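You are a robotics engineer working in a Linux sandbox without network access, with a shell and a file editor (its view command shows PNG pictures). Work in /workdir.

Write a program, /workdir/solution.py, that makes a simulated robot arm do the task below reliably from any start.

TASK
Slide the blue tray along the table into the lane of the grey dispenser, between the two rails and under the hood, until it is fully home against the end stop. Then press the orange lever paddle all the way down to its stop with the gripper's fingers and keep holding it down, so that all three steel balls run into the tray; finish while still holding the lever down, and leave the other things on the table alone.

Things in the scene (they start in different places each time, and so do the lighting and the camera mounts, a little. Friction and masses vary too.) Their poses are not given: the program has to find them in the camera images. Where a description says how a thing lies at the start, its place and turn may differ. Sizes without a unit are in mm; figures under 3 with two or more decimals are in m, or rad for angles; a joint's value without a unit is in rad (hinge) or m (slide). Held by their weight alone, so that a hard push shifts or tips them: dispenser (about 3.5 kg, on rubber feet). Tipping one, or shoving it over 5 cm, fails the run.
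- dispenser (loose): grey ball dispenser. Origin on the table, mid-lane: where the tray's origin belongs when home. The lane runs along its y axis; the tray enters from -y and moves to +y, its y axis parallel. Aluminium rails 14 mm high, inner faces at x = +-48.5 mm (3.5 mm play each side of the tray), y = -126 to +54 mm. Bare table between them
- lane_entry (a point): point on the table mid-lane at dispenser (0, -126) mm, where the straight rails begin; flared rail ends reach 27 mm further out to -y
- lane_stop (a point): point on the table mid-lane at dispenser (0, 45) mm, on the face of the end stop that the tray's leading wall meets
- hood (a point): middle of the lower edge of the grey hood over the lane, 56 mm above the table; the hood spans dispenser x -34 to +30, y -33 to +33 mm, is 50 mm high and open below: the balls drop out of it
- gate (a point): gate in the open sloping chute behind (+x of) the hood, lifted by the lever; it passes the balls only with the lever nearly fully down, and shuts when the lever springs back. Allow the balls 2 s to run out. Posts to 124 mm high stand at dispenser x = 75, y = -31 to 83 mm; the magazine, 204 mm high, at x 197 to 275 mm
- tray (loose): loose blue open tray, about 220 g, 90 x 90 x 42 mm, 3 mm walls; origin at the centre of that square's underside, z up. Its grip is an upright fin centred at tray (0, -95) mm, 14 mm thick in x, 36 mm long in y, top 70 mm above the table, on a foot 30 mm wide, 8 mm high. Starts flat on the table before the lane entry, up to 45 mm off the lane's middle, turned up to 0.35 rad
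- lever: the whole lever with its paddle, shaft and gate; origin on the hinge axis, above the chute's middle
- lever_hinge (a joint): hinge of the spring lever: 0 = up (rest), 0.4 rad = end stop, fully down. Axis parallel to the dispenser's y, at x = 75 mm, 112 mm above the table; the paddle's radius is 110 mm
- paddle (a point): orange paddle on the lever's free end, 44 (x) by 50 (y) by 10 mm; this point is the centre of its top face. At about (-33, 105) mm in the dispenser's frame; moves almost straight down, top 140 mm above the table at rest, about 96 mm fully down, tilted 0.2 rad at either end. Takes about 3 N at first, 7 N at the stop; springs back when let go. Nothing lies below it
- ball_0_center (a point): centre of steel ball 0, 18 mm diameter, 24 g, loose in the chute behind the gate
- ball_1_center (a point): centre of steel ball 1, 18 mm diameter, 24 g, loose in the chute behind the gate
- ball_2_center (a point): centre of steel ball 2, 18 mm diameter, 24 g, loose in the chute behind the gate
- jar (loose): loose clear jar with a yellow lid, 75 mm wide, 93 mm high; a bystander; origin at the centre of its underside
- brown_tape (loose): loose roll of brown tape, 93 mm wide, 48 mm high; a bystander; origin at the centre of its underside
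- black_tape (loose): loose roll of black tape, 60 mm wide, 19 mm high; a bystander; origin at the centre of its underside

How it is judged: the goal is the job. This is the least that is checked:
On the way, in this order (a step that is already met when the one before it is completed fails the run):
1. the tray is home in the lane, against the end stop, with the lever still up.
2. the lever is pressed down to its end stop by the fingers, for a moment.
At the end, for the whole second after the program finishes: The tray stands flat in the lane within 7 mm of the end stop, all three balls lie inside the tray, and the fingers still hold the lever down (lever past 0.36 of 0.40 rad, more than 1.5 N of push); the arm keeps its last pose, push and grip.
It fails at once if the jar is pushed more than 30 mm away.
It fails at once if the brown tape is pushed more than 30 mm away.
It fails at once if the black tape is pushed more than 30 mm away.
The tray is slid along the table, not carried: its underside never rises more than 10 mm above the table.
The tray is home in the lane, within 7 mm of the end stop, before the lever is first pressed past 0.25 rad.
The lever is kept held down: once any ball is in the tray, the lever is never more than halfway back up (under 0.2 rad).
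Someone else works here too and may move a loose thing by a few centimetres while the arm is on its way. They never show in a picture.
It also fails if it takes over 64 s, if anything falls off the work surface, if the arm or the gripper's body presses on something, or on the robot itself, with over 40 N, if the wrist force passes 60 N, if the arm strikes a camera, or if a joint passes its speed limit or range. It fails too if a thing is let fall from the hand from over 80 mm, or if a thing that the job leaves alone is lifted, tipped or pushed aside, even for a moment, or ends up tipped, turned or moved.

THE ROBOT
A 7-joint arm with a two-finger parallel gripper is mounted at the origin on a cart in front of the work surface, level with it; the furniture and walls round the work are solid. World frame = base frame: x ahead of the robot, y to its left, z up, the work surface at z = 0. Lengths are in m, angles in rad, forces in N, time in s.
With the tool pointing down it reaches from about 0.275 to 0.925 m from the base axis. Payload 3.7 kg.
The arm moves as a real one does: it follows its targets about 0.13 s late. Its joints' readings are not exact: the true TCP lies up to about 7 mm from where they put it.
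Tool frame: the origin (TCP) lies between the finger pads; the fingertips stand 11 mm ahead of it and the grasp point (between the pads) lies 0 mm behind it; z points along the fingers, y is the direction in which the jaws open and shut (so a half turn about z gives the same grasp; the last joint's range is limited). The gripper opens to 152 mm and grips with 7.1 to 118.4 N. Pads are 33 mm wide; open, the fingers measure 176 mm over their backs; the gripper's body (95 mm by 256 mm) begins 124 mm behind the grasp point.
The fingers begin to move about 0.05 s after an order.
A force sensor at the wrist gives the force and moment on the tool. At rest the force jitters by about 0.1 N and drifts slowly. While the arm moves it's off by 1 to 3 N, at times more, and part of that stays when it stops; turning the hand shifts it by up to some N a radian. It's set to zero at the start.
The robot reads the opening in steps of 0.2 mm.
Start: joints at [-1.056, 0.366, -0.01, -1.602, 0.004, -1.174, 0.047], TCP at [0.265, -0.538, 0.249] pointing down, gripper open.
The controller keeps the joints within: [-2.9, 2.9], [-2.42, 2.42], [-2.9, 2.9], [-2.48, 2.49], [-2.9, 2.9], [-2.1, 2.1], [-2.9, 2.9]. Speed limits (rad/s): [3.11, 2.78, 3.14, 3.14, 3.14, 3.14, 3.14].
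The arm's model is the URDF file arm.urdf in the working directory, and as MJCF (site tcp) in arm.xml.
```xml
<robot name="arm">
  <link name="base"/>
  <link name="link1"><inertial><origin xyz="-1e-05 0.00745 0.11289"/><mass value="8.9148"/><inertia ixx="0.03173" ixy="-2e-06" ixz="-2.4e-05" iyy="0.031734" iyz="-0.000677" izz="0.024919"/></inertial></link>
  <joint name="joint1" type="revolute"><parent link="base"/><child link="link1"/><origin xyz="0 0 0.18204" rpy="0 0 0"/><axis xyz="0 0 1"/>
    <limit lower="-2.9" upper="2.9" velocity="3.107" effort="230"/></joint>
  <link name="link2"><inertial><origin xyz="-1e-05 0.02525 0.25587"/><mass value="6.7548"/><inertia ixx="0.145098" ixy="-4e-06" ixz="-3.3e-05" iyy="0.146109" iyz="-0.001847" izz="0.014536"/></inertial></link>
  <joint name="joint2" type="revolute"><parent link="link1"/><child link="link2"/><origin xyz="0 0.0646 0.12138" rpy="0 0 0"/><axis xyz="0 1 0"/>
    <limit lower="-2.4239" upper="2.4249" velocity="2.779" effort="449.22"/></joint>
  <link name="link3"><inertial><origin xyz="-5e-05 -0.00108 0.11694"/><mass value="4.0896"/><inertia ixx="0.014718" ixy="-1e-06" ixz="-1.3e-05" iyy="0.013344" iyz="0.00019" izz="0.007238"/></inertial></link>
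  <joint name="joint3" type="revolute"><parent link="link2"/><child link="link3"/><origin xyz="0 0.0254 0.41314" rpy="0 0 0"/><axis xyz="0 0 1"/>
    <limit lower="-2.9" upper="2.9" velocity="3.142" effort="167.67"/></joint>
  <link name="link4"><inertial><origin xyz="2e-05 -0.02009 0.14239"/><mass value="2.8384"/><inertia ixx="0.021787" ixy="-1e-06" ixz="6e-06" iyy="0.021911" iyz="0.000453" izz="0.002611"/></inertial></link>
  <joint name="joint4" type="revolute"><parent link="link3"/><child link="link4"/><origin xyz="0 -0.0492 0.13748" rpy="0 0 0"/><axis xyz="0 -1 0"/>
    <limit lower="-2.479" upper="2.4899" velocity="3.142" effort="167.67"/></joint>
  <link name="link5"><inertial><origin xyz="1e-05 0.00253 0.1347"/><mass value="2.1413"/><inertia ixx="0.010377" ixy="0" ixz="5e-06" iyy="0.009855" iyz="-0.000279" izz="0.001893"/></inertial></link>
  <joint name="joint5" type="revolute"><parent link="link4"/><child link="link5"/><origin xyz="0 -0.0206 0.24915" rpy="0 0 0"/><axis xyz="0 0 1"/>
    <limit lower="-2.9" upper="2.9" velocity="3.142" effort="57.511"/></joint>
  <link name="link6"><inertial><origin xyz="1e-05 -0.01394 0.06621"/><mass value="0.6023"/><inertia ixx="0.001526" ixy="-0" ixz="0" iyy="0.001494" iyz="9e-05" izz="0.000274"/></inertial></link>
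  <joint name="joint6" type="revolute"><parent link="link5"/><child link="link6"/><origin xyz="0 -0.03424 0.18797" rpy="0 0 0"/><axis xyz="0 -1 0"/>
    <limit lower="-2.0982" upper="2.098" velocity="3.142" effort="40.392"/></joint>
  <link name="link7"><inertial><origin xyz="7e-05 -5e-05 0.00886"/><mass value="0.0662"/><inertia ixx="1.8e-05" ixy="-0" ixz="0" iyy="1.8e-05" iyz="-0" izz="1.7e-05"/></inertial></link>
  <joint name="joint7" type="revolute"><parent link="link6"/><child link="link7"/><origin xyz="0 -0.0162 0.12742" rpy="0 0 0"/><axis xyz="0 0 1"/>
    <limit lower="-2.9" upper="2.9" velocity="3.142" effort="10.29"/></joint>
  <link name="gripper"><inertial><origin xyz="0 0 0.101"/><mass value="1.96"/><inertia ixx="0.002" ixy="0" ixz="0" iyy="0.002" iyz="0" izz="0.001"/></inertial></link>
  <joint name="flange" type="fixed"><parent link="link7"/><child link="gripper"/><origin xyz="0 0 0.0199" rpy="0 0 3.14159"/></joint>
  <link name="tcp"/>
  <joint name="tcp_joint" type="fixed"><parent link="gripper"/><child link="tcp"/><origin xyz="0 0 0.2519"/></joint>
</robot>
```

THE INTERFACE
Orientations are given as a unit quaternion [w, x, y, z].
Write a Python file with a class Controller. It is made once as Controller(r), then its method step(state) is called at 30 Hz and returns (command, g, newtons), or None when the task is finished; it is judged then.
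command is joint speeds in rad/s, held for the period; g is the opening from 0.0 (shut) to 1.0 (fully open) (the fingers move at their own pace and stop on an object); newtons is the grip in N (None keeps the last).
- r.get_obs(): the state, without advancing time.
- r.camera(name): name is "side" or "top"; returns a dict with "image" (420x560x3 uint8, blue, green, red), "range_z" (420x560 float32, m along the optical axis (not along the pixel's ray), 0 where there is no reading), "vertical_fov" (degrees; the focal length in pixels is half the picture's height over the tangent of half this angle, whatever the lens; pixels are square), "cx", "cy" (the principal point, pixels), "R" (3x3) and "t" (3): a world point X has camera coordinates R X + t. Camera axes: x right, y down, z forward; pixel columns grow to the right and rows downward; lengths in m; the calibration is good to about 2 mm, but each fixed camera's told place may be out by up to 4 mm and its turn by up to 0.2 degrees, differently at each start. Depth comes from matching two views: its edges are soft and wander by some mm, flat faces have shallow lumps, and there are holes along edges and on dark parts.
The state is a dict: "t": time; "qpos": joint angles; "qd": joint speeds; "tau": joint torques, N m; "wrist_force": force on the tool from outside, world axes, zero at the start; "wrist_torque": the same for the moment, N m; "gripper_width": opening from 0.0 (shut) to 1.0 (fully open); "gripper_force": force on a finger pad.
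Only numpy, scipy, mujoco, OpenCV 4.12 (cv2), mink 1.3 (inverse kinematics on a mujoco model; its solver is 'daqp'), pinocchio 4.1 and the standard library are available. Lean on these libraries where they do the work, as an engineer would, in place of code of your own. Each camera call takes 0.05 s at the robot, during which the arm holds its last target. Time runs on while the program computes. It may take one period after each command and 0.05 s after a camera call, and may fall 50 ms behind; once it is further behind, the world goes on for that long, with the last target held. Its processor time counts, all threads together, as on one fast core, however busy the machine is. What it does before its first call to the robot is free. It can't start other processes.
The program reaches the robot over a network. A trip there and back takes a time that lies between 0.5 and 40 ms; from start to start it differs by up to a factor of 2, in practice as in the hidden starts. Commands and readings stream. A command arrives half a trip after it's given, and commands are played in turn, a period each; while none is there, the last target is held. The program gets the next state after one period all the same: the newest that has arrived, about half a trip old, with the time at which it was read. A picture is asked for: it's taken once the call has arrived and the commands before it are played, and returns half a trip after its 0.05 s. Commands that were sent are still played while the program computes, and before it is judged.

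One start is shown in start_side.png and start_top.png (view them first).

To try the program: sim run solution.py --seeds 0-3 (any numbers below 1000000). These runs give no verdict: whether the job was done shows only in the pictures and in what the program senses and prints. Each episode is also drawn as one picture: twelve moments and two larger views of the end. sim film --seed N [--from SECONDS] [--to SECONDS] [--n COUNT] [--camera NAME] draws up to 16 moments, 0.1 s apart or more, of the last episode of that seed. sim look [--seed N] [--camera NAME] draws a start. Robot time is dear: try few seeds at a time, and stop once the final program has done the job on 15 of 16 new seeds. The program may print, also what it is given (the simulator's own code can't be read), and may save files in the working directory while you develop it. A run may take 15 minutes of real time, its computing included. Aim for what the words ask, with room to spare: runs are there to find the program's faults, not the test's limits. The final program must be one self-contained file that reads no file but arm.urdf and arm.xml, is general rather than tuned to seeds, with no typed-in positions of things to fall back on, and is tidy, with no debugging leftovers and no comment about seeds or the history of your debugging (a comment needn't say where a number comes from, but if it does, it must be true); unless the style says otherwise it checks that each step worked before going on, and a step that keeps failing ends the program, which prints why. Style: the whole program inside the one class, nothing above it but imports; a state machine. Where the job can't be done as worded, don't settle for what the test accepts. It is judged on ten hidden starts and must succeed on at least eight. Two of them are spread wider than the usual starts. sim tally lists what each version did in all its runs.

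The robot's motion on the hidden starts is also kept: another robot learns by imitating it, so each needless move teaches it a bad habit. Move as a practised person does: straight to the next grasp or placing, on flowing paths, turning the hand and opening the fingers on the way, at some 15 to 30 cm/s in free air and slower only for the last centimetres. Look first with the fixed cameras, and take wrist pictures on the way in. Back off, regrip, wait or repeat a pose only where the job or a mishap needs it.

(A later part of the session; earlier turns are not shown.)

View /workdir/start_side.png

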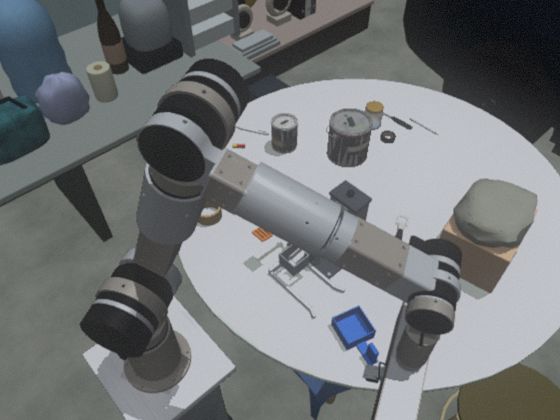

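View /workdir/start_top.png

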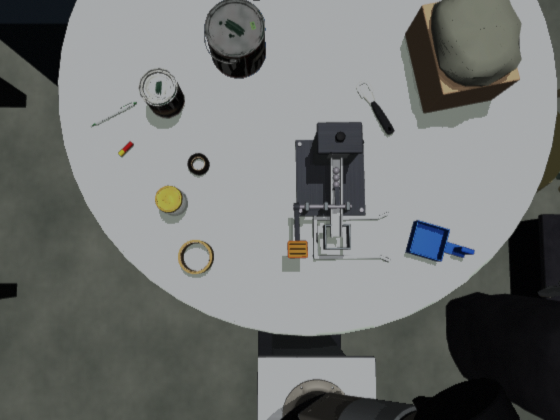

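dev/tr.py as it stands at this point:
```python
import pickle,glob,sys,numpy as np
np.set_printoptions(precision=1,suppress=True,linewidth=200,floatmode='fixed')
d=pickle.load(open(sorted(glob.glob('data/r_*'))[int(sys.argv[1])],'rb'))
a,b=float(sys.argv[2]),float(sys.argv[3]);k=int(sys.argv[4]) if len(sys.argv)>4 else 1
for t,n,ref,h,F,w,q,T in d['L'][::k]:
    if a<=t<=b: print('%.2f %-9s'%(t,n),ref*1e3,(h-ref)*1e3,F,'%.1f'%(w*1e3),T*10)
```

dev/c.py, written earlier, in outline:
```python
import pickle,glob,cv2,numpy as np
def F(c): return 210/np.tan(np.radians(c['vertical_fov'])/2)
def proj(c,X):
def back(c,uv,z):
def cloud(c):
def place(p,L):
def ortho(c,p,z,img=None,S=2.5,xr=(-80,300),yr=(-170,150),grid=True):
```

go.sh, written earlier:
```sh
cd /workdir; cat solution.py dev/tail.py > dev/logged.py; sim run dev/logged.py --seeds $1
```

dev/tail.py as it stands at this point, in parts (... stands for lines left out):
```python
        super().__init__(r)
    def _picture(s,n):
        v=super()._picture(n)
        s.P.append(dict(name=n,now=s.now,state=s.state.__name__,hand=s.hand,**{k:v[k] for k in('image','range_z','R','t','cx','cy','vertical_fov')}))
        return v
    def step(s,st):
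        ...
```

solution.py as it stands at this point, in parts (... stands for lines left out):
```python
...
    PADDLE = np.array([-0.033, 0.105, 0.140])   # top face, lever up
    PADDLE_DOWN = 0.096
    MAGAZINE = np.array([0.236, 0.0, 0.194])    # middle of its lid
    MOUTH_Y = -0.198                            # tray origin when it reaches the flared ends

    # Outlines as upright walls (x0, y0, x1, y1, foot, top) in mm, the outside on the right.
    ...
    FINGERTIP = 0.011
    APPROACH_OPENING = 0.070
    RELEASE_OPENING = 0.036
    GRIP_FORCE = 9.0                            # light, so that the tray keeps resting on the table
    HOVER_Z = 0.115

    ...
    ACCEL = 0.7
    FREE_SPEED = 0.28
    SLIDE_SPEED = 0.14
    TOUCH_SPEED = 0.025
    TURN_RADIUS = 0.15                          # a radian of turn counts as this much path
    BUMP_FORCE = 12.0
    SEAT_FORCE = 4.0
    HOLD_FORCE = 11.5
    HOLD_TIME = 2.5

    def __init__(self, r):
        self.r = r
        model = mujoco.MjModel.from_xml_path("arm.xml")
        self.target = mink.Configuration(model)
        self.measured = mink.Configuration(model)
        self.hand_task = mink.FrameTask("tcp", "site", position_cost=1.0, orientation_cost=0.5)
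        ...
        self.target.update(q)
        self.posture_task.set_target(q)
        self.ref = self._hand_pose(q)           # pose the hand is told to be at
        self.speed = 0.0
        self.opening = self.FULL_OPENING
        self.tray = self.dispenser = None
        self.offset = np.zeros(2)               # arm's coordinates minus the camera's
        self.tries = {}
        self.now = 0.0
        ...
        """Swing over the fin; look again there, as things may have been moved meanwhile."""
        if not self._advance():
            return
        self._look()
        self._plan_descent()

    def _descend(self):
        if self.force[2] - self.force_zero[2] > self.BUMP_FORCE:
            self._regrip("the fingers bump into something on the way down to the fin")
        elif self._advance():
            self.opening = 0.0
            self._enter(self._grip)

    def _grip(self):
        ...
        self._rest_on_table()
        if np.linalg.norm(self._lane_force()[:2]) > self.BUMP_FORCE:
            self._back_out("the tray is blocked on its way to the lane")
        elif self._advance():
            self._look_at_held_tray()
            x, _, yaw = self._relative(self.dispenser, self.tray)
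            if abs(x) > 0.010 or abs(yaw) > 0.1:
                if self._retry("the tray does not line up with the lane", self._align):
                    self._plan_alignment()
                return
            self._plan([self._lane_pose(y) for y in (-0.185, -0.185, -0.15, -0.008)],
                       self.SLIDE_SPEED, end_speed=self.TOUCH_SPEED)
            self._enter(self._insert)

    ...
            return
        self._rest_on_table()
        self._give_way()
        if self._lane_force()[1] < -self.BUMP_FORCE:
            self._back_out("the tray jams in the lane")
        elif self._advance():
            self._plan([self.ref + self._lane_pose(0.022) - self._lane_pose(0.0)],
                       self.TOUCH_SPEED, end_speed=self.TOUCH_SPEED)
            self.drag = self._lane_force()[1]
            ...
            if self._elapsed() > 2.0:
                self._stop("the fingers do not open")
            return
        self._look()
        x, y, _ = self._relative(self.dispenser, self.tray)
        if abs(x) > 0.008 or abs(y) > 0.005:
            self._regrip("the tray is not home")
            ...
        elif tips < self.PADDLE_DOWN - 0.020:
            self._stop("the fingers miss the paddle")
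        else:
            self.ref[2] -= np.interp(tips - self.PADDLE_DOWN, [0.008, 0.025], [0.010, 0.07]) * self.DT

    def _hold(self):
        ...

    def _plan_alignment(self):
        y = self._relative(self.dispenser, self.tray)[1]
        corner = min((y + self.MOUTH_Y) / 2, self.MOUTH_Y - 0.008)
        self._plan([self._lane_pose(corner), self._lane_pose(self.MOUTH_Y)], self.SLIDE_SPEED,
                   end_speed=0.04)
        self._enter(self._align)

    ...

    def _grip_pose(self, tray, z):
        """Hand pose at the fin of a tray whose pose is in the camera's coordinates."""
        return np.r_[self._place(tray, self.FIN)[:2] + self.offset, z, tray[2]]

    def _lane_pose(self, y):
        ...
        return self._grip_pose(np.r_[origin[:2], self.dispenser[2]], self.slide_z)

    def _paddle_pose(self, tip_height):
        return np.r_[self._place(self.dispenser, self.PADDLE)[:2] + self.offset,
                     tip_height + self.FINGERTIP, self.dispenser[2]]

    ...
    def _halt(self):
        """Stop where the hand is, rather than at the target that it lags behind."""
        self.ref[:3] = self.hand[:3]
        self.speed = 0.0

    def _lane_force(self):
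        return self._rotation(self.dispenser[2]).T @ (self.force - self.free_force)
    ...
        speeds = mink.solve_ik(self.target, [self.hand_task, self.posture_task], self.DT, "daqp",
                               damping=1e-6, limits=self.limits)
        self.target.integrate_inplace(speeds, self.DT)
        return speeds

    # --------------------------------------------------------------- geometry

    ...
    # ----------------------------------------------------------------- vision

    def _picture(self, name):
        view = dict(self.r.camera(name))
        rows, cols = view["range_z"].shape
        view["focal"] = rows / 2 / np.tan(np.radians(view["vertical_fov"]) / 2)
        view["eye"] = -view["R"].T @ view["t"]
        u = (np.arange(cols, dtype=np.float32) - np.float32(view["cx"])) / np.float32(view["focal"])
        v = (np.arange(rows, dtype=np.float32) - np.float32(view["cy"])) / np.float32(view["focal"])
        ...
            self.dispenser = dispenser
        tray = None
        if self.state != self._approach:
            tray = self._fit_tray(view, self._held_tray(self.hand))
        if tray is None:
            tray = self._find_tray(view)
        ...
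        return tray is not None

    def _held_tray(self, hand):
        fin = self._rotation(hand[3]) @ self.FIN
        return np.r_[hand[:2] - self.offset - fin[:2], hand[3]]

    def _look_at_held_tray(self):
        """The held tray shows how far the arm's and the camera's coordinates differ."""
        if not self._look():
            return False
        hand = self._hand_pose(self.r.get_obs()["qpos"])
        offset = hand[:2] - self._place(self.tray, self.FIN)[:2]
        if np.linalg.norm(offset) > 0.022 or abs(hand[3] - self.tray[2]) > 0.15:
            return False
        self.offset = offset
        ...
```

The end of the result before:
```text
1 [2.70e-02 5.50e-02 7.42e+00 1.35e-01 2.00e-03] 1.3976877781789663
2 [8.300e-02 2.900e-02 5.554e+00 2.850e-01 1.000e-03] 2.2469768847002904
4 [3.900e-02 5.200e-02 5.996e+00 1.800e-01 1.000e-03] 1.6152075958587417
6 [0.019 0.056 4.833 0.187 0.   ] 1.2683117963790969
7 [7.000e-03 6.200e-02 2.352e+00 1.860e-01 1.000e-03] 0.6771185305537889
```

```bash
cd /workdir; python3 - <<'E'
s=open('solution.py').read()
def R(a,b):
    global s
    assert s.count(a)==1,(a,s.count(a)); s=s.replace(a,b)
R("MOUTH_Y = -0.198                            # tray origin when it reaches the flared ends",
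  "MOUTH_Y = -0.192                            # tray origin, its nose just between the flared ends\n    IN_LANE_Y = -0.165                          # tray origin, its nose between the straight rails")
R("GRIP_FORCE = 9.0 ","GRIP_FORCE = 8.0 ")
R("TOUCH_SPEED = 0.025","ENTRY_SPEED = 0.05\n    TOUCH_SPEED = 0.010")
R("    SEAT_FORCE = 4.0\n","    JAM_FORCE = 7.0\n    SEAT_FORCE = 3.0\n")
R("    HOLD_TIME = 2.5\n","""    HOLD_TIME = 2.5

    # A joint that reverses sticks until its servo has wound up; its target is led to make up for it.
    STICTION = np.array([0.004, 0.004, 0.0, 0.004, 0.0, 0.0035, 0.002])
    WIND_UP_TIME = 0.19
""")
R("self.offset = np.zeros(2)               #","self.offset = np.zeros(3)               #")
R("        self.speed = 0.0\n        self.opening = self.FULL","        self.speed = 0.0\n        self.heading, self.wound, self.lead = np.zeros((3, 7))\n        self.opening = self.FULL")
R("""        return speeds
""","""        self.heading = np.clip(self.heading + speeds * self.DT / 0.001, -1, 1)
        self.wound += (self.heading - self.wound) * self.DT / self.WIND_UP_TIME
        previous, self.lead = self.lead, self.STICTION * (self.heading - self.wound)
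        return speeds + (self.lead - previous) / self.DT
""")
R("self._place(tray, self.FIN)[:2] + self.offset, z, tray[2]]","self._place(tray, self.FIN)[:2] + self.offset[:2], z, tray[2] + self.offset[2]]")
R("self.PADDLE)[:2] + self.offset,","self.PADDLE)[:2] + self.offset[:2],")
R("""        fin = self._rotation(hand[3]) @ self.FIN
        return np.r_[hand[:2] - self.offset - fin[:2], hand[3]]""","""        fin = hand[[0, 1, 3]] - self.offset
        return np.r_[self._place(fin, -self.FIN)[:2], fin[2]]""")
R("""        hand = self._hand_pose(self.r.get_obs()["qpos"])
        offset = hand[:2] - self._place(self.tray, self.FIN)[:2]
        if np.linalg.norm(offset) > 0.022 or abs(hand[3] - self.tray[2]) > 0.15:""",
"""        offset = self.hand_in_picture[[0, 1, 3]] - np.r_[self._place(self.tray, self.FIN)[:2], self.tray[2]]
        if np.linalg.norm(offset[:2]) > 0.022 or abs(offset[2]) > 0.15:""")
R("""        view = dict(self.r.camera(name))
""","""        view = dict(self.r.camera(name))
        self.after = after = self.r.get_obs()
        self.hand_in_picture = self._hand_pose(after["qpos"] - 0.05 * after["qd"])
""")
R("self._held_tray(self.hand)","self._held_tray(self.hand_in_picture)")
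R("""(-0.185, -0.185, -0.15, -0.008)],
                       self.SLIDE_SPEED,""","""(-0.188, -0.188, -0.18, -0.17, -0.15, -0.004)],
                       self.ENTRY_SPEED,""")
R("""        if self._lane_force()[1] < -self.BUMP_FORCE:
""","""        if self._relative(self.dispenser, self._held_tray(self.hand))[1] > self.IN_LANE_Y - 0.008:
            self.top_speed = self.SLIDE_SPEED
        if self._lane_force()[1] < -self.JAM_FORCE:
""")
R("self._lane_pose(0.022)","self._lane_pose(0.016)")
R("""        self._look()
        x, y, _ = self._relative(self.dispenser, self.tray)
        if abs(x) > 0.008 or abs(y) > 0.005:
            self._regrip("the tray is not home")
            return
""","""        self._look()
        print('home', self._relative(self.dispenser, self._held_tray(self.hand)))
""")
R("""        corner = min((y + self.MOUTH_Y) / 2, self.MOUTH_Y - 0.008)
        self._plan([self._lane_pose(corner), self._lane_pose(self.MOUTH_Y)], self.SLIDE_SPEED,
                   end_speed=0.04)""","""        corner = self._lane_pose(min((y + self.MOUTH_Y) / 2, self.MOUTH_Y - 0.018))
        self._plan([corner, corner, self._lane_pose(self.MOUTH_Y)], 0.10, end_speed=0.04)""")
R("""        elif self._advance():
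            self._enter(self._press)""","""        elif self._advance():
            self._picture("side")
            self._enter(self._press)""")
R("[0.008, 0.025], [0.010, 0.07]","[0.008, 0.025], [0.008, 0.07]")
open('solution.py','w').write(s)
s=open('dev/tail.py').read()
s=s.replace("hand=s.hand,","hand=s.hand,after=s.after,hip=s.hand_in_picture,")
open('dev/tail.py','w').write(s)
E
bash dev/go.sh 0; python3 dev/tr.py -1 3.2 20 2
```

```text
seed 0: ran (14.55 s)
  peaks (forces smoothed over 0.04 s; joint_speed as a share of its limit): {'wrist_N': 22.8, 'joint_speed': 0.26}
  printed:
    0.00 _approach hand [ 0.2645 -0.538   0.2488  0.4569] F [0. 0. 0.] w 0.1520 rel [ 0.0287 -0.2232  0.1589] D [ 0.5435  0.1436 -0.1942] off [0. 0. 0.]
    2.12 _descend hand [ 0.5257 -0.1826  0.1383 -0.0254] F [ 3.3 -0.1  0.6] w 0.0700 rel [ 0.0287 -0.2232  0.1605] D [ 0.5435  0.1436 -0.1942] off [0. 0. 0.]
    2.88 _grip hand [ 0.5258 -0.1755  0.0486 -0.0338] F [ 2.9 -1.4 -1.3] w 0.0700 rel [ 0.0287 -0.2232  0.1605] D [ 0.5435  0.1436 -0.1942] off [0. 0. 0.]
    3.27 _align hand [ 0.5266 -0.1755  0.0424 -0.0324] F [ 4.2 -1.5 -0.7] w 0.0139 rel [ 0.0339 -0.2223  0.1748] D [ 0.5435  0.1436 -0.1943] off [-0.0053  0.0005 -0.013 ]
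    4.12 _insert hand [ 0.4826 -0.1492  0.0415 -0.1991] F [ 3.  -5.3  6.1] w 0.0139 rel [ 0.0004 -0.2043  0.0028] D [ 0.5435  0.1437 -0.1943] off [-0.0043  0.0014 -0.009 ]
    6.08 _seat hand [ 0.5199  0.042   0.0451 -0.2024] F [ 3.6 -0.8 -1.2] w 0.0139 rel [ 0.0004 -0.2043  0.0028] D [ 0.5435  0.1437 -0.1943] off [-0.0043  0.0014 -0.009 ]
    6.58 _release hand [ 0.5216  0.051   0.045  -0.2037] F [ 3.4 -4.2 -0.5] w 0.0139 rel [ 0.0004 -0.2043  0.0028] D [ 0.5435  0.1437 -0.1943] off [-0.0043  0.0014 -0.009 ]
    home [ 0.0016 -0.0001 -0.0006]
    6.74 _transfer hand [ 0.5224  0.0514  0.0454 -0.2038] F [ 3.7 -2.   0.1] w 0.0302 rel [ 0.0004 -0.2043  0.0027] D [ 0.5436  0.1436 -0.1942] off [-0.0043  0.0014 -0.009 ]
    8.36 _press hand [ 0.5286  0.2496  0.1865 -0.1969] F [ 3.6 -1.4  0.1] w 0.0005 rel [ 0.0004 -0.2043  0.0027] D [ 0.5436  0.1436 -0.1942] off [-0.0043  0.0014 -0.009 ]
    10.62 _hold hand [ 0.5279  0.2556  0.1078 -0.1931] F [ 0.5 -2.9 11.1] w 0.0005 rel [ 0.0004 -0.2043  0.0027] D [ 0.5436  0.1436 -0.1942] off [-0.0043  0.0014 -0.009 ]
    done
    13.15 end hand [ 0.528   0.2557  0.1071 -0.1939] F [ 0.1 -1.6 22.5] w 0.0005 rel [ 0.0004 -0.2043  0.0027] D [ 0.5436  0.1436 -0.1942] off [-0.0043  0.0014 -0.009 ]
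seed 0 drawn, picture: /workdir/pics/film_5_0.png
1 run
3.24 _grip     [ 525.5 -175.9   42.0  -33.8] [1.0 0.5 0.4 1.4] [ 0.7 -0.3  0.8] 14.1 [1.2 3.0 0.8]
3.36 _align    [ 524.6 -175.5   42.7  -37.2] [ 1.9 -0.4 -0.3  4.1] [ 2.8 -1.0 -1.3] 13.9 [ 1.2 -0.6 -0.3]
3.42 _align    [ 520.9 -173.8   42.7  -51.1] [ 5.5 -2.3 -0.2 17.7] [ 3.5 -1.2 -0.6] 13.9 [ 0.9 -1.3 -0.3]
3.49 _align    [ 515.5 -171.4   42.9  -71.4] [10.5 -4.7 -0.6 34.2] [ 6.1 -1.0 15.2] 13.9 [-0.7 -7.9  1.2]
3.56 _align    [ 510.1 -168.9   43.1  -91.8] [14.6 -6.7 -1.0 42.2] [ 8.9 -5.3 15.8] 13.9 [ -9.5 -14.5  -0.4]
3.62 _align    [ 504.7 -166.4   43.2 -112.1] [16.0 -7.6 -1.4 45.9] [ 8.0 -4.3 14.5] 13.9 [ -7.3 -13.8  -1.0]
3.69 _align    [ 499.3 -163.9   43.4 -132.3] [15.8 -7.8 -1.8 48.0] [ 7.5 -4.4 15.1] 13.9 [ -7.2 -12.6  -1.0]
3.76 _align    [ 494.1 -161.1   43.6 -152.5] [15.5 -7.9 -2.1 49.0] [ 7.7 -4.3 15.5] 13.9 [ -7.5 -12.4  -0.9]
3.83 _align    [ 488.9 -158.1   43.8 -172.3] [15.2 -8.4 -2.3 49.1] [ 7.8 -4.5 14.7] 13.9 [ -7.6 -12.3  -1.0]
3.89 _align    [ 484.3 -154.2   44.0 -191.0] [14.3 -9.5 -2.5 47.9] [ 7.3 -4.3 13.4] 13.9 [ -7.7 -11.5  -1.0]
3.96 _align    [ 481.6 -148.6   44.1 -204.0] [ 11.4 -12.1  -2.6  41.1] [ 6.7 -4.4 12.2] 13.9 [ -8.0 -10.4  -1.0]
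4.03 _align    [ 482.0 -142.3   44.3 -207.1] [  5.9 -14.7  -2.8  25.6] [ 5.0 -4.7 10.2] 13.9 [-8.5 -7.7 -1.1]
4.09 _align    [ 482.7 -138.2   44.4 -207.3] [  1.1 -13.7  -2.9  12.2] [ 3.4 -5.0  7.2] 13.9 [-8.3 -4.3 -1.0]
4.21 _insert   [ 483.4 -135.9   44.4 -206.0] [-1.7 -7.0 -3.0  3.0] [ 3.6 -3.8  6.8] 13.9 [-6.9 -2.9 -0.5]
4.28 _insert   [ 484.4 -132.8   44.5 -204.3] [-2.5 -7.3 -3.1  0.2] [ 3.1 -5.1  7.8] 13.9 [-9.1 -1.6 -0.5]
4.34 _insert   [ 485.2 -129.5   44.6 -203.6] [-2.6 -8.2 -3.1 -0.6] [ 2.5 -5.4  7.2] 13.9 [-9.2 -0.9 -0.4]
4.41 _insert   [ 485.8 -126.3   44.7 -203.4] [-2.5 -8.8 -3.2 -0.4] [ 2.7 -4.8  7.6] 13.9 [-9.2 -1.0 -0.4]
4.47 _insert   [ 486.5 -123.0   44.8 -203.4] [-2.3 -9.0 -3.3  0.1] [ 3.1 -4.6  7.2] 13.9 [-9.1 -1.2 -0.3]
4.54 _insert   [ 487.2 -119.7   44.9 -203.3] [-2.3 -9.2 -3.5  0.4] [ 3.3 -6.3 12.9] 13.9 [-13.5  -1.8  -0.6]
4.61 _insert   [ 487.8 -116.5   45.0 -203.3] [-2.5 -9.1 -3.6  0.5] [ 3.5 -4.5  6.9] 13.9 [-8.3 -2.2 -0.4]
4.67 _insert   [ 488.4 -113.2   45.1 -203.3] [-2.8 -9.0 -3.7  0.7] [ 3.2 -4.6  4.8] 13.9 [-7.1 -1.9 -0.4]
4.74 _insert   [ 489.1 -109.9   45.1 -203.3] [-3.0 -8.9 -3.7  0.7] [ 3.3 -4.1  2.6] 13.9 [-5.2 -2.2 -0.3]
4.81 _insert   [ 490.2 -104.4   45.1 -203.3] [ -3.6 -11.0  -3.4   0.2] [ 3.1 -2.9 -1.8] 13.9 [-2.0 -1.4 -0.2]
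4.88 _insert   [ 491.9  -95.9   45.1 -203.2] [ -4.4 -15.9  -2.8  -0.5] [ 3.2 -3.1 -2.7] 13.9 [-2.9 -0.7  0.0]
4.94 _insert   [ 493.7  -86.7   45.0 -203.2] [ -4.8 -20.0  -1.9  -1.6] [ 3.7 -3.2 -2.1] 13.9 [-3.6 -0.5 -0.0]
5.01 _insert   [ 495.5  -77.5   45.0 -203.2] [ -4.7 -22.0  -1.0  -2.2] [ 4.0 -3.2 -2.4] 13.9 [-3.1 -1.0 -0.0]
5.08 _insert   [ 497.3  -68.4   45.0 -203.2] [ -4.6 -22.6  -0.6  -1.8] [ 3.7 -2.9 -3.0] 13.9 [-2.6 -1.1 -0.1]
5.14 _insert   [ 499.1  -59.2   44.9 -203.2] [ -4.7 -22.5  -0.5  -1.1] [ 2.4 -2.6 -3.9] 13.9 [-2.2 -0.8 -0.0]
5.21 _insert   [ 500.9  -50.1   44.9 -203.2] [ -5.1 -22.3  -0.5  -0.5] [ 3.8 -2.7 -3.0] 13.9 [-2.2 -1.1 -0.1]
5.28 _insert   [ 502.7  -40.9   44.9 -203.2] [ -5.6 -22.1  -0.5  -0.2] [ 3.6 -2.6 -2.7] 13.9 [-2.1 -1.1 -0.1]
5.34 _insert   [ 504.5  -31.7   44.8 -203.2] [ -5.7 -22.0  -0.2  -0.2] [ 3.2 -2.1 -2.3] 13.9 [-1.8 -0.2  0.2]
5.41 _insert   [ 506.3  -22.6   44.8 -203.2] [ -4.5 -22.1   0.6  -0.2] [ 3.6 -1.3 -3.4] 13.9 [-2.0 -1.7 -0.2]
5.47 _insert   [ 508.1  -13.4   44.8 -203.2] [ -3.7 -22.1   1.5  -0.3] [ 3.3 -2.0 -2.4] 13.9 [-2.0 -0.8 -0.1]
5.54 _insert   [ 509.9   -4.3   44.7 -203.2] [ -3.0 -22.2   2.5  -0.5] [ 3.5 -2.0 -2.2] 13.9 [-2.1 -0.8 -0.0]
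5.61 _insert   [ 511.7    4.9   44.7 -203.2] [ -2.5 -22.2   3.1  -0.6] [ 3.8 -1.7 -1.8] 13.9 [-2.0 -0.9 -0.1]
5.67 _insert   [ 513.5   14.0   44.7 -203.2] [ -2.5 -22.2   2.9  -0.7] [ 4.2 -2.0 -1.9] 13.9 [-2.1 -0.9 -0.0]
5.74 _insert   [ 515.3   23.2   44.6 -203.2] [ -2.8 -22.3   2.3  -0.9] [ 3.9 -2.4 -1.9] 13.9 [-2.1 -0.8  0.0]
5.81 _insert   [ 517.1   32.4   44.6 -203.2] [ -3.1 -22.4   1.6  -0.9] [ 3.9 -2.0 -2.5] 13.9 [-2.1 -0.7  0.0]
5.88 _insert   [ 518.6   40.0   44.6 -203.2] [ -3.0 -20.9   1.2  -1.0] [ 3.7 -2.6 -2.2] 13.9 [-2.1 -0.9 -0.0]
5.94 _insert   [ 519.6   45.0   44.5 -203.2] [ -2.3 -16.9   0.9  -0.7] [ 4.2 -1.5 -2.4] 13.9 [-1.5 -1.1  0.0]
6.01 _insert   [ 520.0   47.4   44.5 -203.2] [ -1.3 -11.3   0.7   0.1] [ 3.7 -0.7 -1.9] 13.9 [-0.6 -1.1 -0.0]
6.08 _seat     [ 520.1   47.9   44.5 -203.2] [-0.2 -5.9  0.7  0.8] [ 3.6 -0.8 -1.2] 13.9 [ 0.0 -1.2 -0.0]
6.14 _seat     [ 520.3   48.6   44.5 -203.2] [ 0.3 -3.0  0.6  1.1] [ 3.5 -1.3 -0.8] 13.9 [-0.1 -1.2 -0.0]
6.21 _seat     [ 520.4   49.2   44.4 -203.2] [ 0.4 -2.1  0.6  0.6] [ 3.3 -2.2 -0.9] 13.9 [-0.9 -1.1 -0.0]
6.28 _seat     [ 520.5   49.9   44.4 -203.2] [ 0.4 -2.2  0.7 -0.4] [ 3.3 -2.4 -0.9] 13.9 [-1.4 -0.8  0.1]
6.34 _seat     [ 520.7   50.5   44.4 -203.2] [ 0.4 -2.4  0.7 -1.1] [ 3.4 -2.5 -1.3] 13.9 [-1.5 -0.7  0.2]
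6.41 _seat     [ 520.8   51.2   44.4 -203.2] [ 0.4 -2.3  0.7 -1.2] [ 3.5 -2.4 -1.2] 13.9 [-1.7 -1.1 -0.1]
6.47 _seat     [ 520.9   51.8   44.3 -203.2] [ 0.5 -2.0  0.7 -0.8] [ 3.2 -2.0 -0.8] 13.9 [-1.6 -1.2 -0.0]
6.54 _seat     [ 521.0   52.5   44.3 -203.2] [ 0.5 -1.8  0.7 -0.6] [ 3.3 -2.6 -0.9] 13.9 [-1.6 -1.2 -0.1]
6.61 _release  [ 521.6   51.0   45.0 -203.2] [-0.0  0.1 -0.0 -0.7] [  3.7 -10.2   0.4] 13.9 [-22.7  -2.1  -0.3]
6.67 _release  [ 521.6   51.0   45.0 -203.2] [ 0.3  0.4  0.2 -0.5] [ 3.6 -1.8  0.5] 18.8 [-0.4 -1.3  0.1]
6.74 _transfer [ 521.6   51.0   45.0 -203.2] [ 0.8  0.4  0.4 -0.6] [ 3.7 -2.0  0.1] 30.2 [-0.9 -1.5  0.1]
6.86 _transfer [ 521.6   51.0   47.3 -203.2] [ 0.9  0.5 -1.8  0.2] [ 3.2 -1.5 -0.1] 35.6 [-0.1 -1.1  0.0]
6.92 _transfer [ 521.6   51.0   52.8 -203.2] [ 0.6  0.4 -7.2  0.5] [ 3.4 -1.4 -0.2] 35.9 [-0.4 -1.4 -0.0]
6.99 _transfer [ 521.6   51.0   61.3 -203.2] [ -0.4   0.3 -15.3   0.5] [ 3.9 -1.8 -1.4] 35.9 [-0.5 -1.3 -0.0]
7.06 _transfer [ 521.7   51.1   73.0 -203.2] [ -1.5   0.0 -24.0   0.5] [ 3.3 -2.0 -1.8] 35.9 [-0.7 -1.1  0.0]
7.12 _transfer [ 521.7   51.6   87.7 -203.2] [ -1.8  -0.4 -31.7   0.5] [ 3.0 -1.9 -1.5] 35.9 [-0.7 -1.2  0.0]
7.19 _transfer [ 521.7   52.9  105.6 -203.2] [ -1.5  -1.5 -38.7   0.5] [ 3.6 -1.8 -0.7] 35.9 [-0.6 -1.4  0.1]
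7.26 _transfer [ 521.8   55.6  124.1 -203.0] [ -1.3  -4.0 -43.3  -0.9] [ 3.3 -1.5 -1.6] 35.9 [-0.7 -1.4 -0.0]
7.33 _transfer [ 521.9   60.4  142.1 -202.8] [ -1.2  -8.0 -45.0  -2.6] [ 4.2 -2.1 -0.8] 35.9 [-1.3 -1.2 -0.1]
7.39 _transfer [ 522.1   67.9  159.1 -202.5] [ -0.9 -13.7 -44.2  -4.6] [ 3.1 -2.5  0.9] 35.1 [-1.7 -1.3 -0.0]
7.46 _transfer [ 522.4   78.6  174.4 -202.0] [ -0.6 -20.8 -41.3  -6.9] [ 3.3 -2.2  0.3] 25.3 [-2.0 -1.2 -0.0]
7.53 _transfer [ 522.8   92.1  187.2 -201.4] [ -0.4 -28.2 -36.6  -9.2] [ 3.7 -3.0  0.2] 11.5 [-2.3 -1.3 -0.1]
7.59 _transfer [ 523.2  107.8  197.3 -200.7] [ -0.3 -34.9 -30.7 -10.9] [ 3.5 -3.4  0.6] 2.9 [-2.2 -1.3 -0.0]
7.66 _transfer [ 523.6  124.8  204.9 -200.0] [ -0.1 -40.0 -24.4 -12.0] [ 3.1 -3.7  1.0] 0.7 [-2.4 -1.3 -0.0]
7.72 _transfer [ 524.1  142.7  210.2 -199.2] [  0.0 -43.2 -18.3 -11.8] [ 2.8 -2.5  0.7] 0.5 [-1.7 -1.3  0.0]
7.79 _transfer [ 524.6  161.1  213.3 -198.4] [  0.0 -45.2 -13.1 -11.1] [ 3.9 -2.1  1.0] 0.5 [-1.3 -1.5 -0.1]
7.86 _transfer [ 525.1  179.7  214.3 -197.5] [ -0.0 -46.3  -7.3 -10.6] [ 4.1 -2.2  0.5] 0.5 [-1.1 -1.2 -0.1]
7.92 _transfer [ 525.6  198.3  213.0 -196.7] [  0.3 -46.7   0.1 -10.1] [ 3.1 -1.0  2.1] 0.5 [-1.0 -1.0 -0.0]
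7.99 _transfer [ 526.1  216.5  209.0 -195.9] [  0.7 -46.3   7.7  -9.6] [ 2.3 -2.8  1.2] 0.5 [-1.0 -1.0  0.0]
8.06 _transfer [ 526.6  232.9  201.8 -195.2] [  1.4 -43.8  15.6  -9.1] [ 3.8 -1.5  0.6] 0.5 [-0.7 -1.5 -0.0]
8.12 _transfer [ 526.9  244.4  192.4 -194.7] [  1.3 -37.3  22.5  -8.0] [ 3.5 -1.0  1.9] 0.5 [ 0.2 -1.8 -0.1]
8.19 _transfer [ 527.1  251.0  182.4 -194.4] [ -0.1 -27.9  26.9  -6.1] [3.2 0.2 2.0] 0.5 [ 0.7 -1.0  0.0]
8.26 _transfer [ 527.1  253.7  173.8 -194.2] [ -0.9 -17.7  26.6  -4.4] [ 2.6 -1.3 -0.6] 0.5 [ 0.3  0.8 -0.0]
8.32 _transfer [ 527.2  254.4  167.5 -194.2] [ 0.2 -8.5 23.4 -3.1] [ 3.0 -1.8 -0.2] 0.5 [ 0.7 -0.6 -0.0]
8.45 _press    [ 527.2  254.4  163.7 -194.2] [ 2.2  0.2 11.7 -2.2] [ 3.4 -0.9 -1.1] 0.5 [ 0.3 -1.7  0.0]
8.52 _press    [ 527.2  254.4  159.0 -194.2] [ 1.1  0.7 11.2 -2.4] [ 2.9 -1.5 -0.7] 0.5 [-0.7 -0.9 -0.0]
8.58 _press    [ 527.2  254.4  154.3 -194.2] [ 0.9  1.0 12.1 -2.6] [ 3.5 -1.6 -0.1] 0.5 [-0.7 -1.1 -0.0]
8.65 _press    [ 527.2  254.4  149.7 -194.2] [ 0.9  1.1 12.8 -2.4] [ 3.1 -2.2 -0.2] 0.5 [-0.0 -0.7 -0.1]
8.72 _press    [ 527.2  254.4  145.0 -194.2] [ 1.1  0.7 13.0 -1.2] [ 3.7 -2.1  0.9] 0.5 [-0.8 -1.3  0.0]
8.78 _press    [ 527.2  254.4  140.3 -194.2] [ 0.8  0.7 12.7 -0.7] [ 2.6 -0.9  3.1] 0.5 [ 1.5  4.2 -0.1]
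8.85 _press    [ 527.2  254.4  135.7 -194.2] [ 0.3  0.7 12.4 -0.2] [ 0.9 -0.9  2.8] 0.5 [ 1.4  5.7 -0.0]
8.92 _press    [ 527.2  254.4  131.0 -194.2] [-0.1  0.8 12.1  0.2] [ 0.3 -1.3  3.8] 0.5 [ 1.0  7.2 -0.0]
8.98 _press    [ 527.2  254.4  126.8 -194.2] [-0.3  0.8 11.3  0.4] [-0.0 -1.6  4.3] 0.5 [ 0.8  8.4 -0.1]
9.05 _press    [ 527.2  254.4  123.6 -194.2] [-0.4  0.8  9.8  0.6] [-0.5 -1.8  3.9] 0.5 [ 0.7  9.6 -0.2]
9.12 _press    [ 527.2  254.4  121.2 -194.2] [-0.5  0.9  7.9  0.7] [-1.0 -1.4  4.5] 0.5 [ 1.2 10.6 -0.4]
9.18 _press    [ 527.2  254.4  119.3 -194.2] [-0.6  0.9  6.2  0.8] [-1.7 -1.0  5.0] 0.5 [ 1.9 12.6 -0.2]
9.25 _press    [ 527.2  254.4  117.8 -194.2] [-0.6  0.9  4.8  0.8] [-1.7 -1.1  5.3] 0.5 [ 1.3 12.7 -0.1]
9.32 _press    [ 527.2  254.4  116.6 -194.2] [-0.6  0.9  3.8  0.8] [-1.4 -1.4  5.0] 0.5 [ 0.4 12.3 -0.1]
9.38 _press    [ 527.2  254.4  115.8 -194.2] [-0.5  0.9  3.0  0.8] [-1.1 -1.6  5.3] 0.5 [-0.5 11.9 -0.1]
9.45 _press    [ 527.2  254.4  115.1 -194.2] [-0.5  0.9  2.4  0.8] [-1.1 -2.1  5.4] 0.5 [-1.6 11.2 -0.2]
9.52 _press    [ 527.2  254.4  114.5 -194.2] [-0.4  0.9  2.0  0.8] [-1.0 -2.6  5.4] 0.5 [-2.7 10.6 -0.3]
9.58 _press    [ 527.2  254.4  114.0 -194.2] [-0.4  0.9  1.8  0.8] [-0.7 -2.9  5.6] 0.5 [-3.6 10.0 -0.3]
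9.65 _press    [ 527.2  254.4  113.5 -194.2] [-0.4  0.9  1.7  0.8] [-0.5 -3.5  5.9] 0.5 [-4.4  9.6 -0.3]
9.72 _press    [ 527.2  254.4  112.9 -194.2] [-0.3  0.9  1.7  0.8] [-0.6 -3.5  5.8] 0.5 [-5.2  9.1 -0.3]
9.78 _press    [ 527.2  254.4  112.4 -194.2] [-0.3  0.9  1.7  0.7] [-0.2 -3.8  5.8] 0.5 [-6.0  8.6 -0.4]
9.85 _press    [ 527.2  254.4  111.9 -194.2] [-0.2  0.9  1.7  0.7] [ 0.2 -3.9  6.3] 0.5 [-6.8  8.0 -0.4]
9.92 _press    [ 527.2  254.4  111.3 -194.2] [-0.2  0.9  1.8  0.7] [ 0.2 -4.2  6.1] 0.5 [-7.7  7.4 -0.4]
9.98 _press    [ 527.2  254.4  110.8 -194.2] [-0.2  0.9  1.8  0.8] [-0.2 -3.7  5.9] 0.5 [-6.6  7.9 -0.4]
10.05 _press    [ 527.2  254.4  110.3 -194.2] [-0.1  0.8  1.8  1.1] [-0.6 -2.8  5.9] 0.5 [-3.4  9.4 -0.2]
10.12 _press    [ 527.2  254.4  109.7 -194.2] [-0.0  0.8  1.8  1.1] [ 0.2 -3.2  6.2] 0.5 [-4.5  8.7 -0.4]
10.18 _press    [ 527.2  254.4  109.2 -194.2] [0.0 0.8 1.8 1.1] [ 0.1 -3.4  6.0] 0.5 [-5.6  7.9 -0.3]
10.25 _press    [ 527.2  254.4  108.7 -194.2] [0.0 0.8 1.8 1.1] [-0.0 -3.9  6.6] 0.5 [-6.7  7.0 -0.3]
10.32 _press    [ 527.2  254.4  108.1 -194.2] [0.1 0.8 1.8 1.1] [ 0.6 -4.6  6.4] 0.5 [-8.0  6.0 -0.3]
10.38 _press    [ 527.2  254.4  107.6 -194.2] [0.2 0.9 1.9 1.1] [ 0.8 -3.3  6.4] 0.5 [-5.4  5.1 -0.3]
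10.45 _press    [ 527.2  254.4  107.1 -194.2] [0.5 1.1 1.9 1.1] [ 1.0 -2.8  6.4] 0.5 [-4.4  5.4 -0.2]
10.52 _press    [ 527.2  254.4  106.5 -194.2] [0.6 1.1 2.0 1.1] [ 1.3 -3.0  6.7] 0.5 [-4.9  4.5 -0.3]
10.58 _press    [ 527.2  254.4  106.0 -194.2] [0.7 1.1 2.0 1.1] [ 0.9 -3.4  8.1] 0.5 [-3.9  4.8 -0.1]
10.65 _hold     [ 527.9  255.6  107.7 -194.2] [ 0.1  0.0 -0.0  1.1] [ 0.5 -2.4 12.9] 0.5 [-2.7  6.3 -0.2]
10.72 _hold     [ 527.9  255.6  107.6 -194.2] [0.1 0.1 0.1 1.1] [ 0.8 -2.0 13.6] 0.5 [-1.5  5.2 -0.2]
10.78 _hold     [ 527.9  255.6  107.4 -194.2] [0.1 0.1 0.3 0.5] [ 0.8 -2.1 13.4] 0.5 [-1.0  4.7 -0.1]
10.85 _hold     [ 527.9  255.6  107.2 -194.2] [0.1 0.1 0.5 0.3] [ 0.9 -1.7 13.2] 0.5 [-1.0  4.8 -0.0]
10.92 _hold     [ 527.9  255.6  107.0 -194.2] [0.1 0.1 0.7 0.3] [ 1.0 -1.8 13.4] 0.5 [-1.0  4.8 -0.1]
10.98 _hold     [ 527.9  255.6  106.8 -194.2] [0.1 0.1 0.9 0.3] [ 1.1 -1.7 13.4] 0.5 [-0.9  4.9 -0.1]
11.05 _hold     [ 527.9  255.6  106.6 -194.2] [0.1 0.1 1.0 0.3] [ 0.9 -1.7 13.4] 0.5 [-1.0  4.8 -0.1]
11.12 _hold     [ 527.9  255.6  106.4 -194.2] [0.1 0.1 1.2 0.3] [ 0.7 -1.8 13.4] 0.5 [-1.0  4.7 -0.1]
11.18 _hold     [ 527.9  255.6  106.3 -194.2] [0.1 0.1 1.2 0.4] [ 0.6 -1.6 16.8] 0.5 [-0.6  5.3 -0.1]
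11.25 _hold     [ 527.9  255.6  106.3 -194.2] [0.1 0.1 0.9 0.3] [ 0.1 -1.7 21.3] 0.5 [-0.7  6.3 -0.1]
11.32 _hold     [ 527.9  255.6  106.2 -194.2] [0.1 0.1 0.8 0.3] [-0.3 -1.7 22.4] 0.5 [-0.4  6.5 -0.1]
11.38 _hold     [ 527.9  255.6  106.2 -194.2] [0.1 0.1 0.8 0.4] [-0.3 -1.6 22.5] 0.5 [-0.4  6.5 -0.1]
11.45 _hold     [ 527.9  255.6  106.2 -194.2] [0.1 0.1 0.8 0.3] [-0.3 -1.4 22.6] 0.5 [-0.4  6.5 -0.1]
11.52 _hold     [ 527.9  255.6  106.2 -194.2] [0.1 0.1 0.8 0.4] [-0.1 -1.5 22.7] 0.5 [-0.4  6.5 -0.0]
11.58 _hold     [ 527.9  255.6  106.2 -194.2] [0.1 0.1 0.8 0.3] [-0.0 -1.7 22.5] 0.5 [-0.4  6.5 -0.1]
11.65 _hold     [ 527.9  255.6  106.2 -194.2] [0.1 0.1 0.8 0.4] [-0.1 -1.3 22.7] 0.5 [-0.4  6.5 -0.0]
11.72 _hold     [ 527.9  255.6  106.2 -194.2] [0.1 0.1 0.8 0.3] [-0.3 -1.5 22.5] 0.5 [-0.4  6.5 -0.1]
11.78 _hold     [ 527.9  255.6  106.2 -194.2] [0.1 0.1 0.8 0.4] [ 0.2 -1.5 22.5] 0.5 [-0.4  6.5 -0.1]
11.85 _hold     [ 527.9  255.6  106.2 -194.2] [0.1 0.1 0.8 0.3] [-0.2 -1.6 22.7] 0.5 [-0.4  6.5 -0.0]
11.92 _hold     [ 527.9  255.6  106.2 -194.2] [0.1 0.1 0.8 0.4] [-0.0 -1.6 22.6] 0.5 [-0.4  6.4 -0.1]
11.98 _hold     [ 527.9  255.6  106.2 -194.2] [0.1 0.1 0.9 0.4] [ 0.1 -1.5 22.7] 0.5 [-0.4  6.4 -0.1]
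12.05 _hold     [ 527.9  255.6  106.2 -194.2] [0.1 0.1 0.8 0.4] [-0.3 -1.5 22.6] 0.5 [-0.4  6.6 -0.1]
12.12 _hold     [ 527.9  255.6  106.2 -194.2] [0.1 0.1 0.8 0.3] [ 0.1 -1.4 22.4] 0.5 [-0.4  6.5 -0.1]
12.18 _hold     [ 527.9  255.6  106.2 -194.2] [0.1 0.1 0.9 0.3] [-0.1 -1.4 22.6] 0.5 [-0.4  6.5 -0.1]
12.25 _hold     [ 527.9  255.6  106.2 -194.2] [0.1 0.1 0.9 0.4] [ 0.0 -1.5 22.6] 0.5 [-0.4  6.5 -0.0]
12.32 _hold     [ 527.9  255.6  106.2 -194.2] [0.1 0.1 0.9 0.3] [-0.0 -1.5 22.4] 0.5 [-0.3  6.4 -0.1]
12.38 _hold     [ 527.9  255.6  106.2 -194.2] [0.1 0.1 0.9 0.4] [-0.1 -1.2 22.6] 0.5 [-0.4  6.5 -0.1]
12.45 _hold     [ 527.9  255.6  106.2 -194.2] [0.1 0.1 0.9 0.4] [-0.1 -1.6 22.7] 0.5 [-0.4  6.5 -0.1]
12.52 _hold     [ 527.9  255.6  106.2 -194.2] [0.1 0.1 0.9 0.4] [ 0.1 -1.6 22.3] 0.5 [-0.4  6.6 -0.1]
12.58 _hold     [ 527.9  255.6  106.2 -194.2] [0.1 0.1 0.9 0.4] [ 0.0 -1.5 22.5] 0.5 [-0.4  6.5 -0.1]
12.65 _hold     [ 527.9  255.6  106.2 -194.2] [0.1 0.1 0.9 0.4] [ 0.0 -1.5 22.7] 0.5 [-0.4  6.5 -0.1]
12.72 _hold     [ 527.9  255.6  106.2 -194.2] [0.1 0.1 0.9 0.3] [-0.1 -1.3 22.3] 0.5 [-0.4  6.5 -0.1]
12.78 _hold     [ 527.9  255.6  106.2 -194.2] [0.1 0.1 0.9 0.4] [-0.1 -1.5 22.7] 0.5 [-0.4  6.5 -0.1]
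12.85 _hold     [ 527.9  255.6  106.2 -194.2] [0.1 0.1 0.9 0.4] [-0.2 -1.6 22.6] 0.5 [-0.4  6.5 -0.1]
12.92 _hold     [ 527.9  255.6  106.2 -194.2] [0.1 0.1 0.9 0.3] [-0.2 -1.6 22.5] 0.5 [-0.4  6.5 -0.1]
12.98 _hold     [ 527.9  255.6  106.2 -194.2] [0.1 0.1 0.9 0.3] [-0.2 -1.4 22.7] 0.5 [-0.4  6.5 -0.1]
13.05 _hold     [ 527.9  255.6  106.2 -194.2] [0.1 0.1 0.9 0.4] [-0.1 -1.5 22.6] 0.5 [-0.4  6.5 -0.1]
13.12 _hold     [ 527.9  255.6  106.2 -194.2] [0.1 0.1 0.9 0.4] [ 0.0 -1.6 22.5] 0.5 [-0.4  6.5 -0.1]
```

View /workdir/pics/film_5_0.png

```bash
cd /workdir; cat > dev/end.py <<'E'
from c import *
rows=[]
for i in sys.argv[1:] if (sys:=__import__('sys')) else 0:
    d=pickle.load(open(sorted(glob.glob('data/r_*'))[int(i)],'rb'));ims=[]
    for p in [d['P'][0]]+d['P'][-3:]:
        u,v=proj(p,place(d['D'],np.array([.07,0,.07]))).astype(int)
        im=cv2.resize(cv2.getRectSubPix(p['image'],(120,120),(float(u),float(v))),None,fx=4,fy=4,interpolation=cv2.INTER_CUBIC);cv2.putText(im,p['name']+p['state'],(5,20),0,.6,(0,255,255),2);ims.append(im)
    rows.append(np.hstack(ims))
cv2.imwrite('v.png',np.vstack(rows))
E
python3 dev/end.py -1
```

View /workdir/v.png

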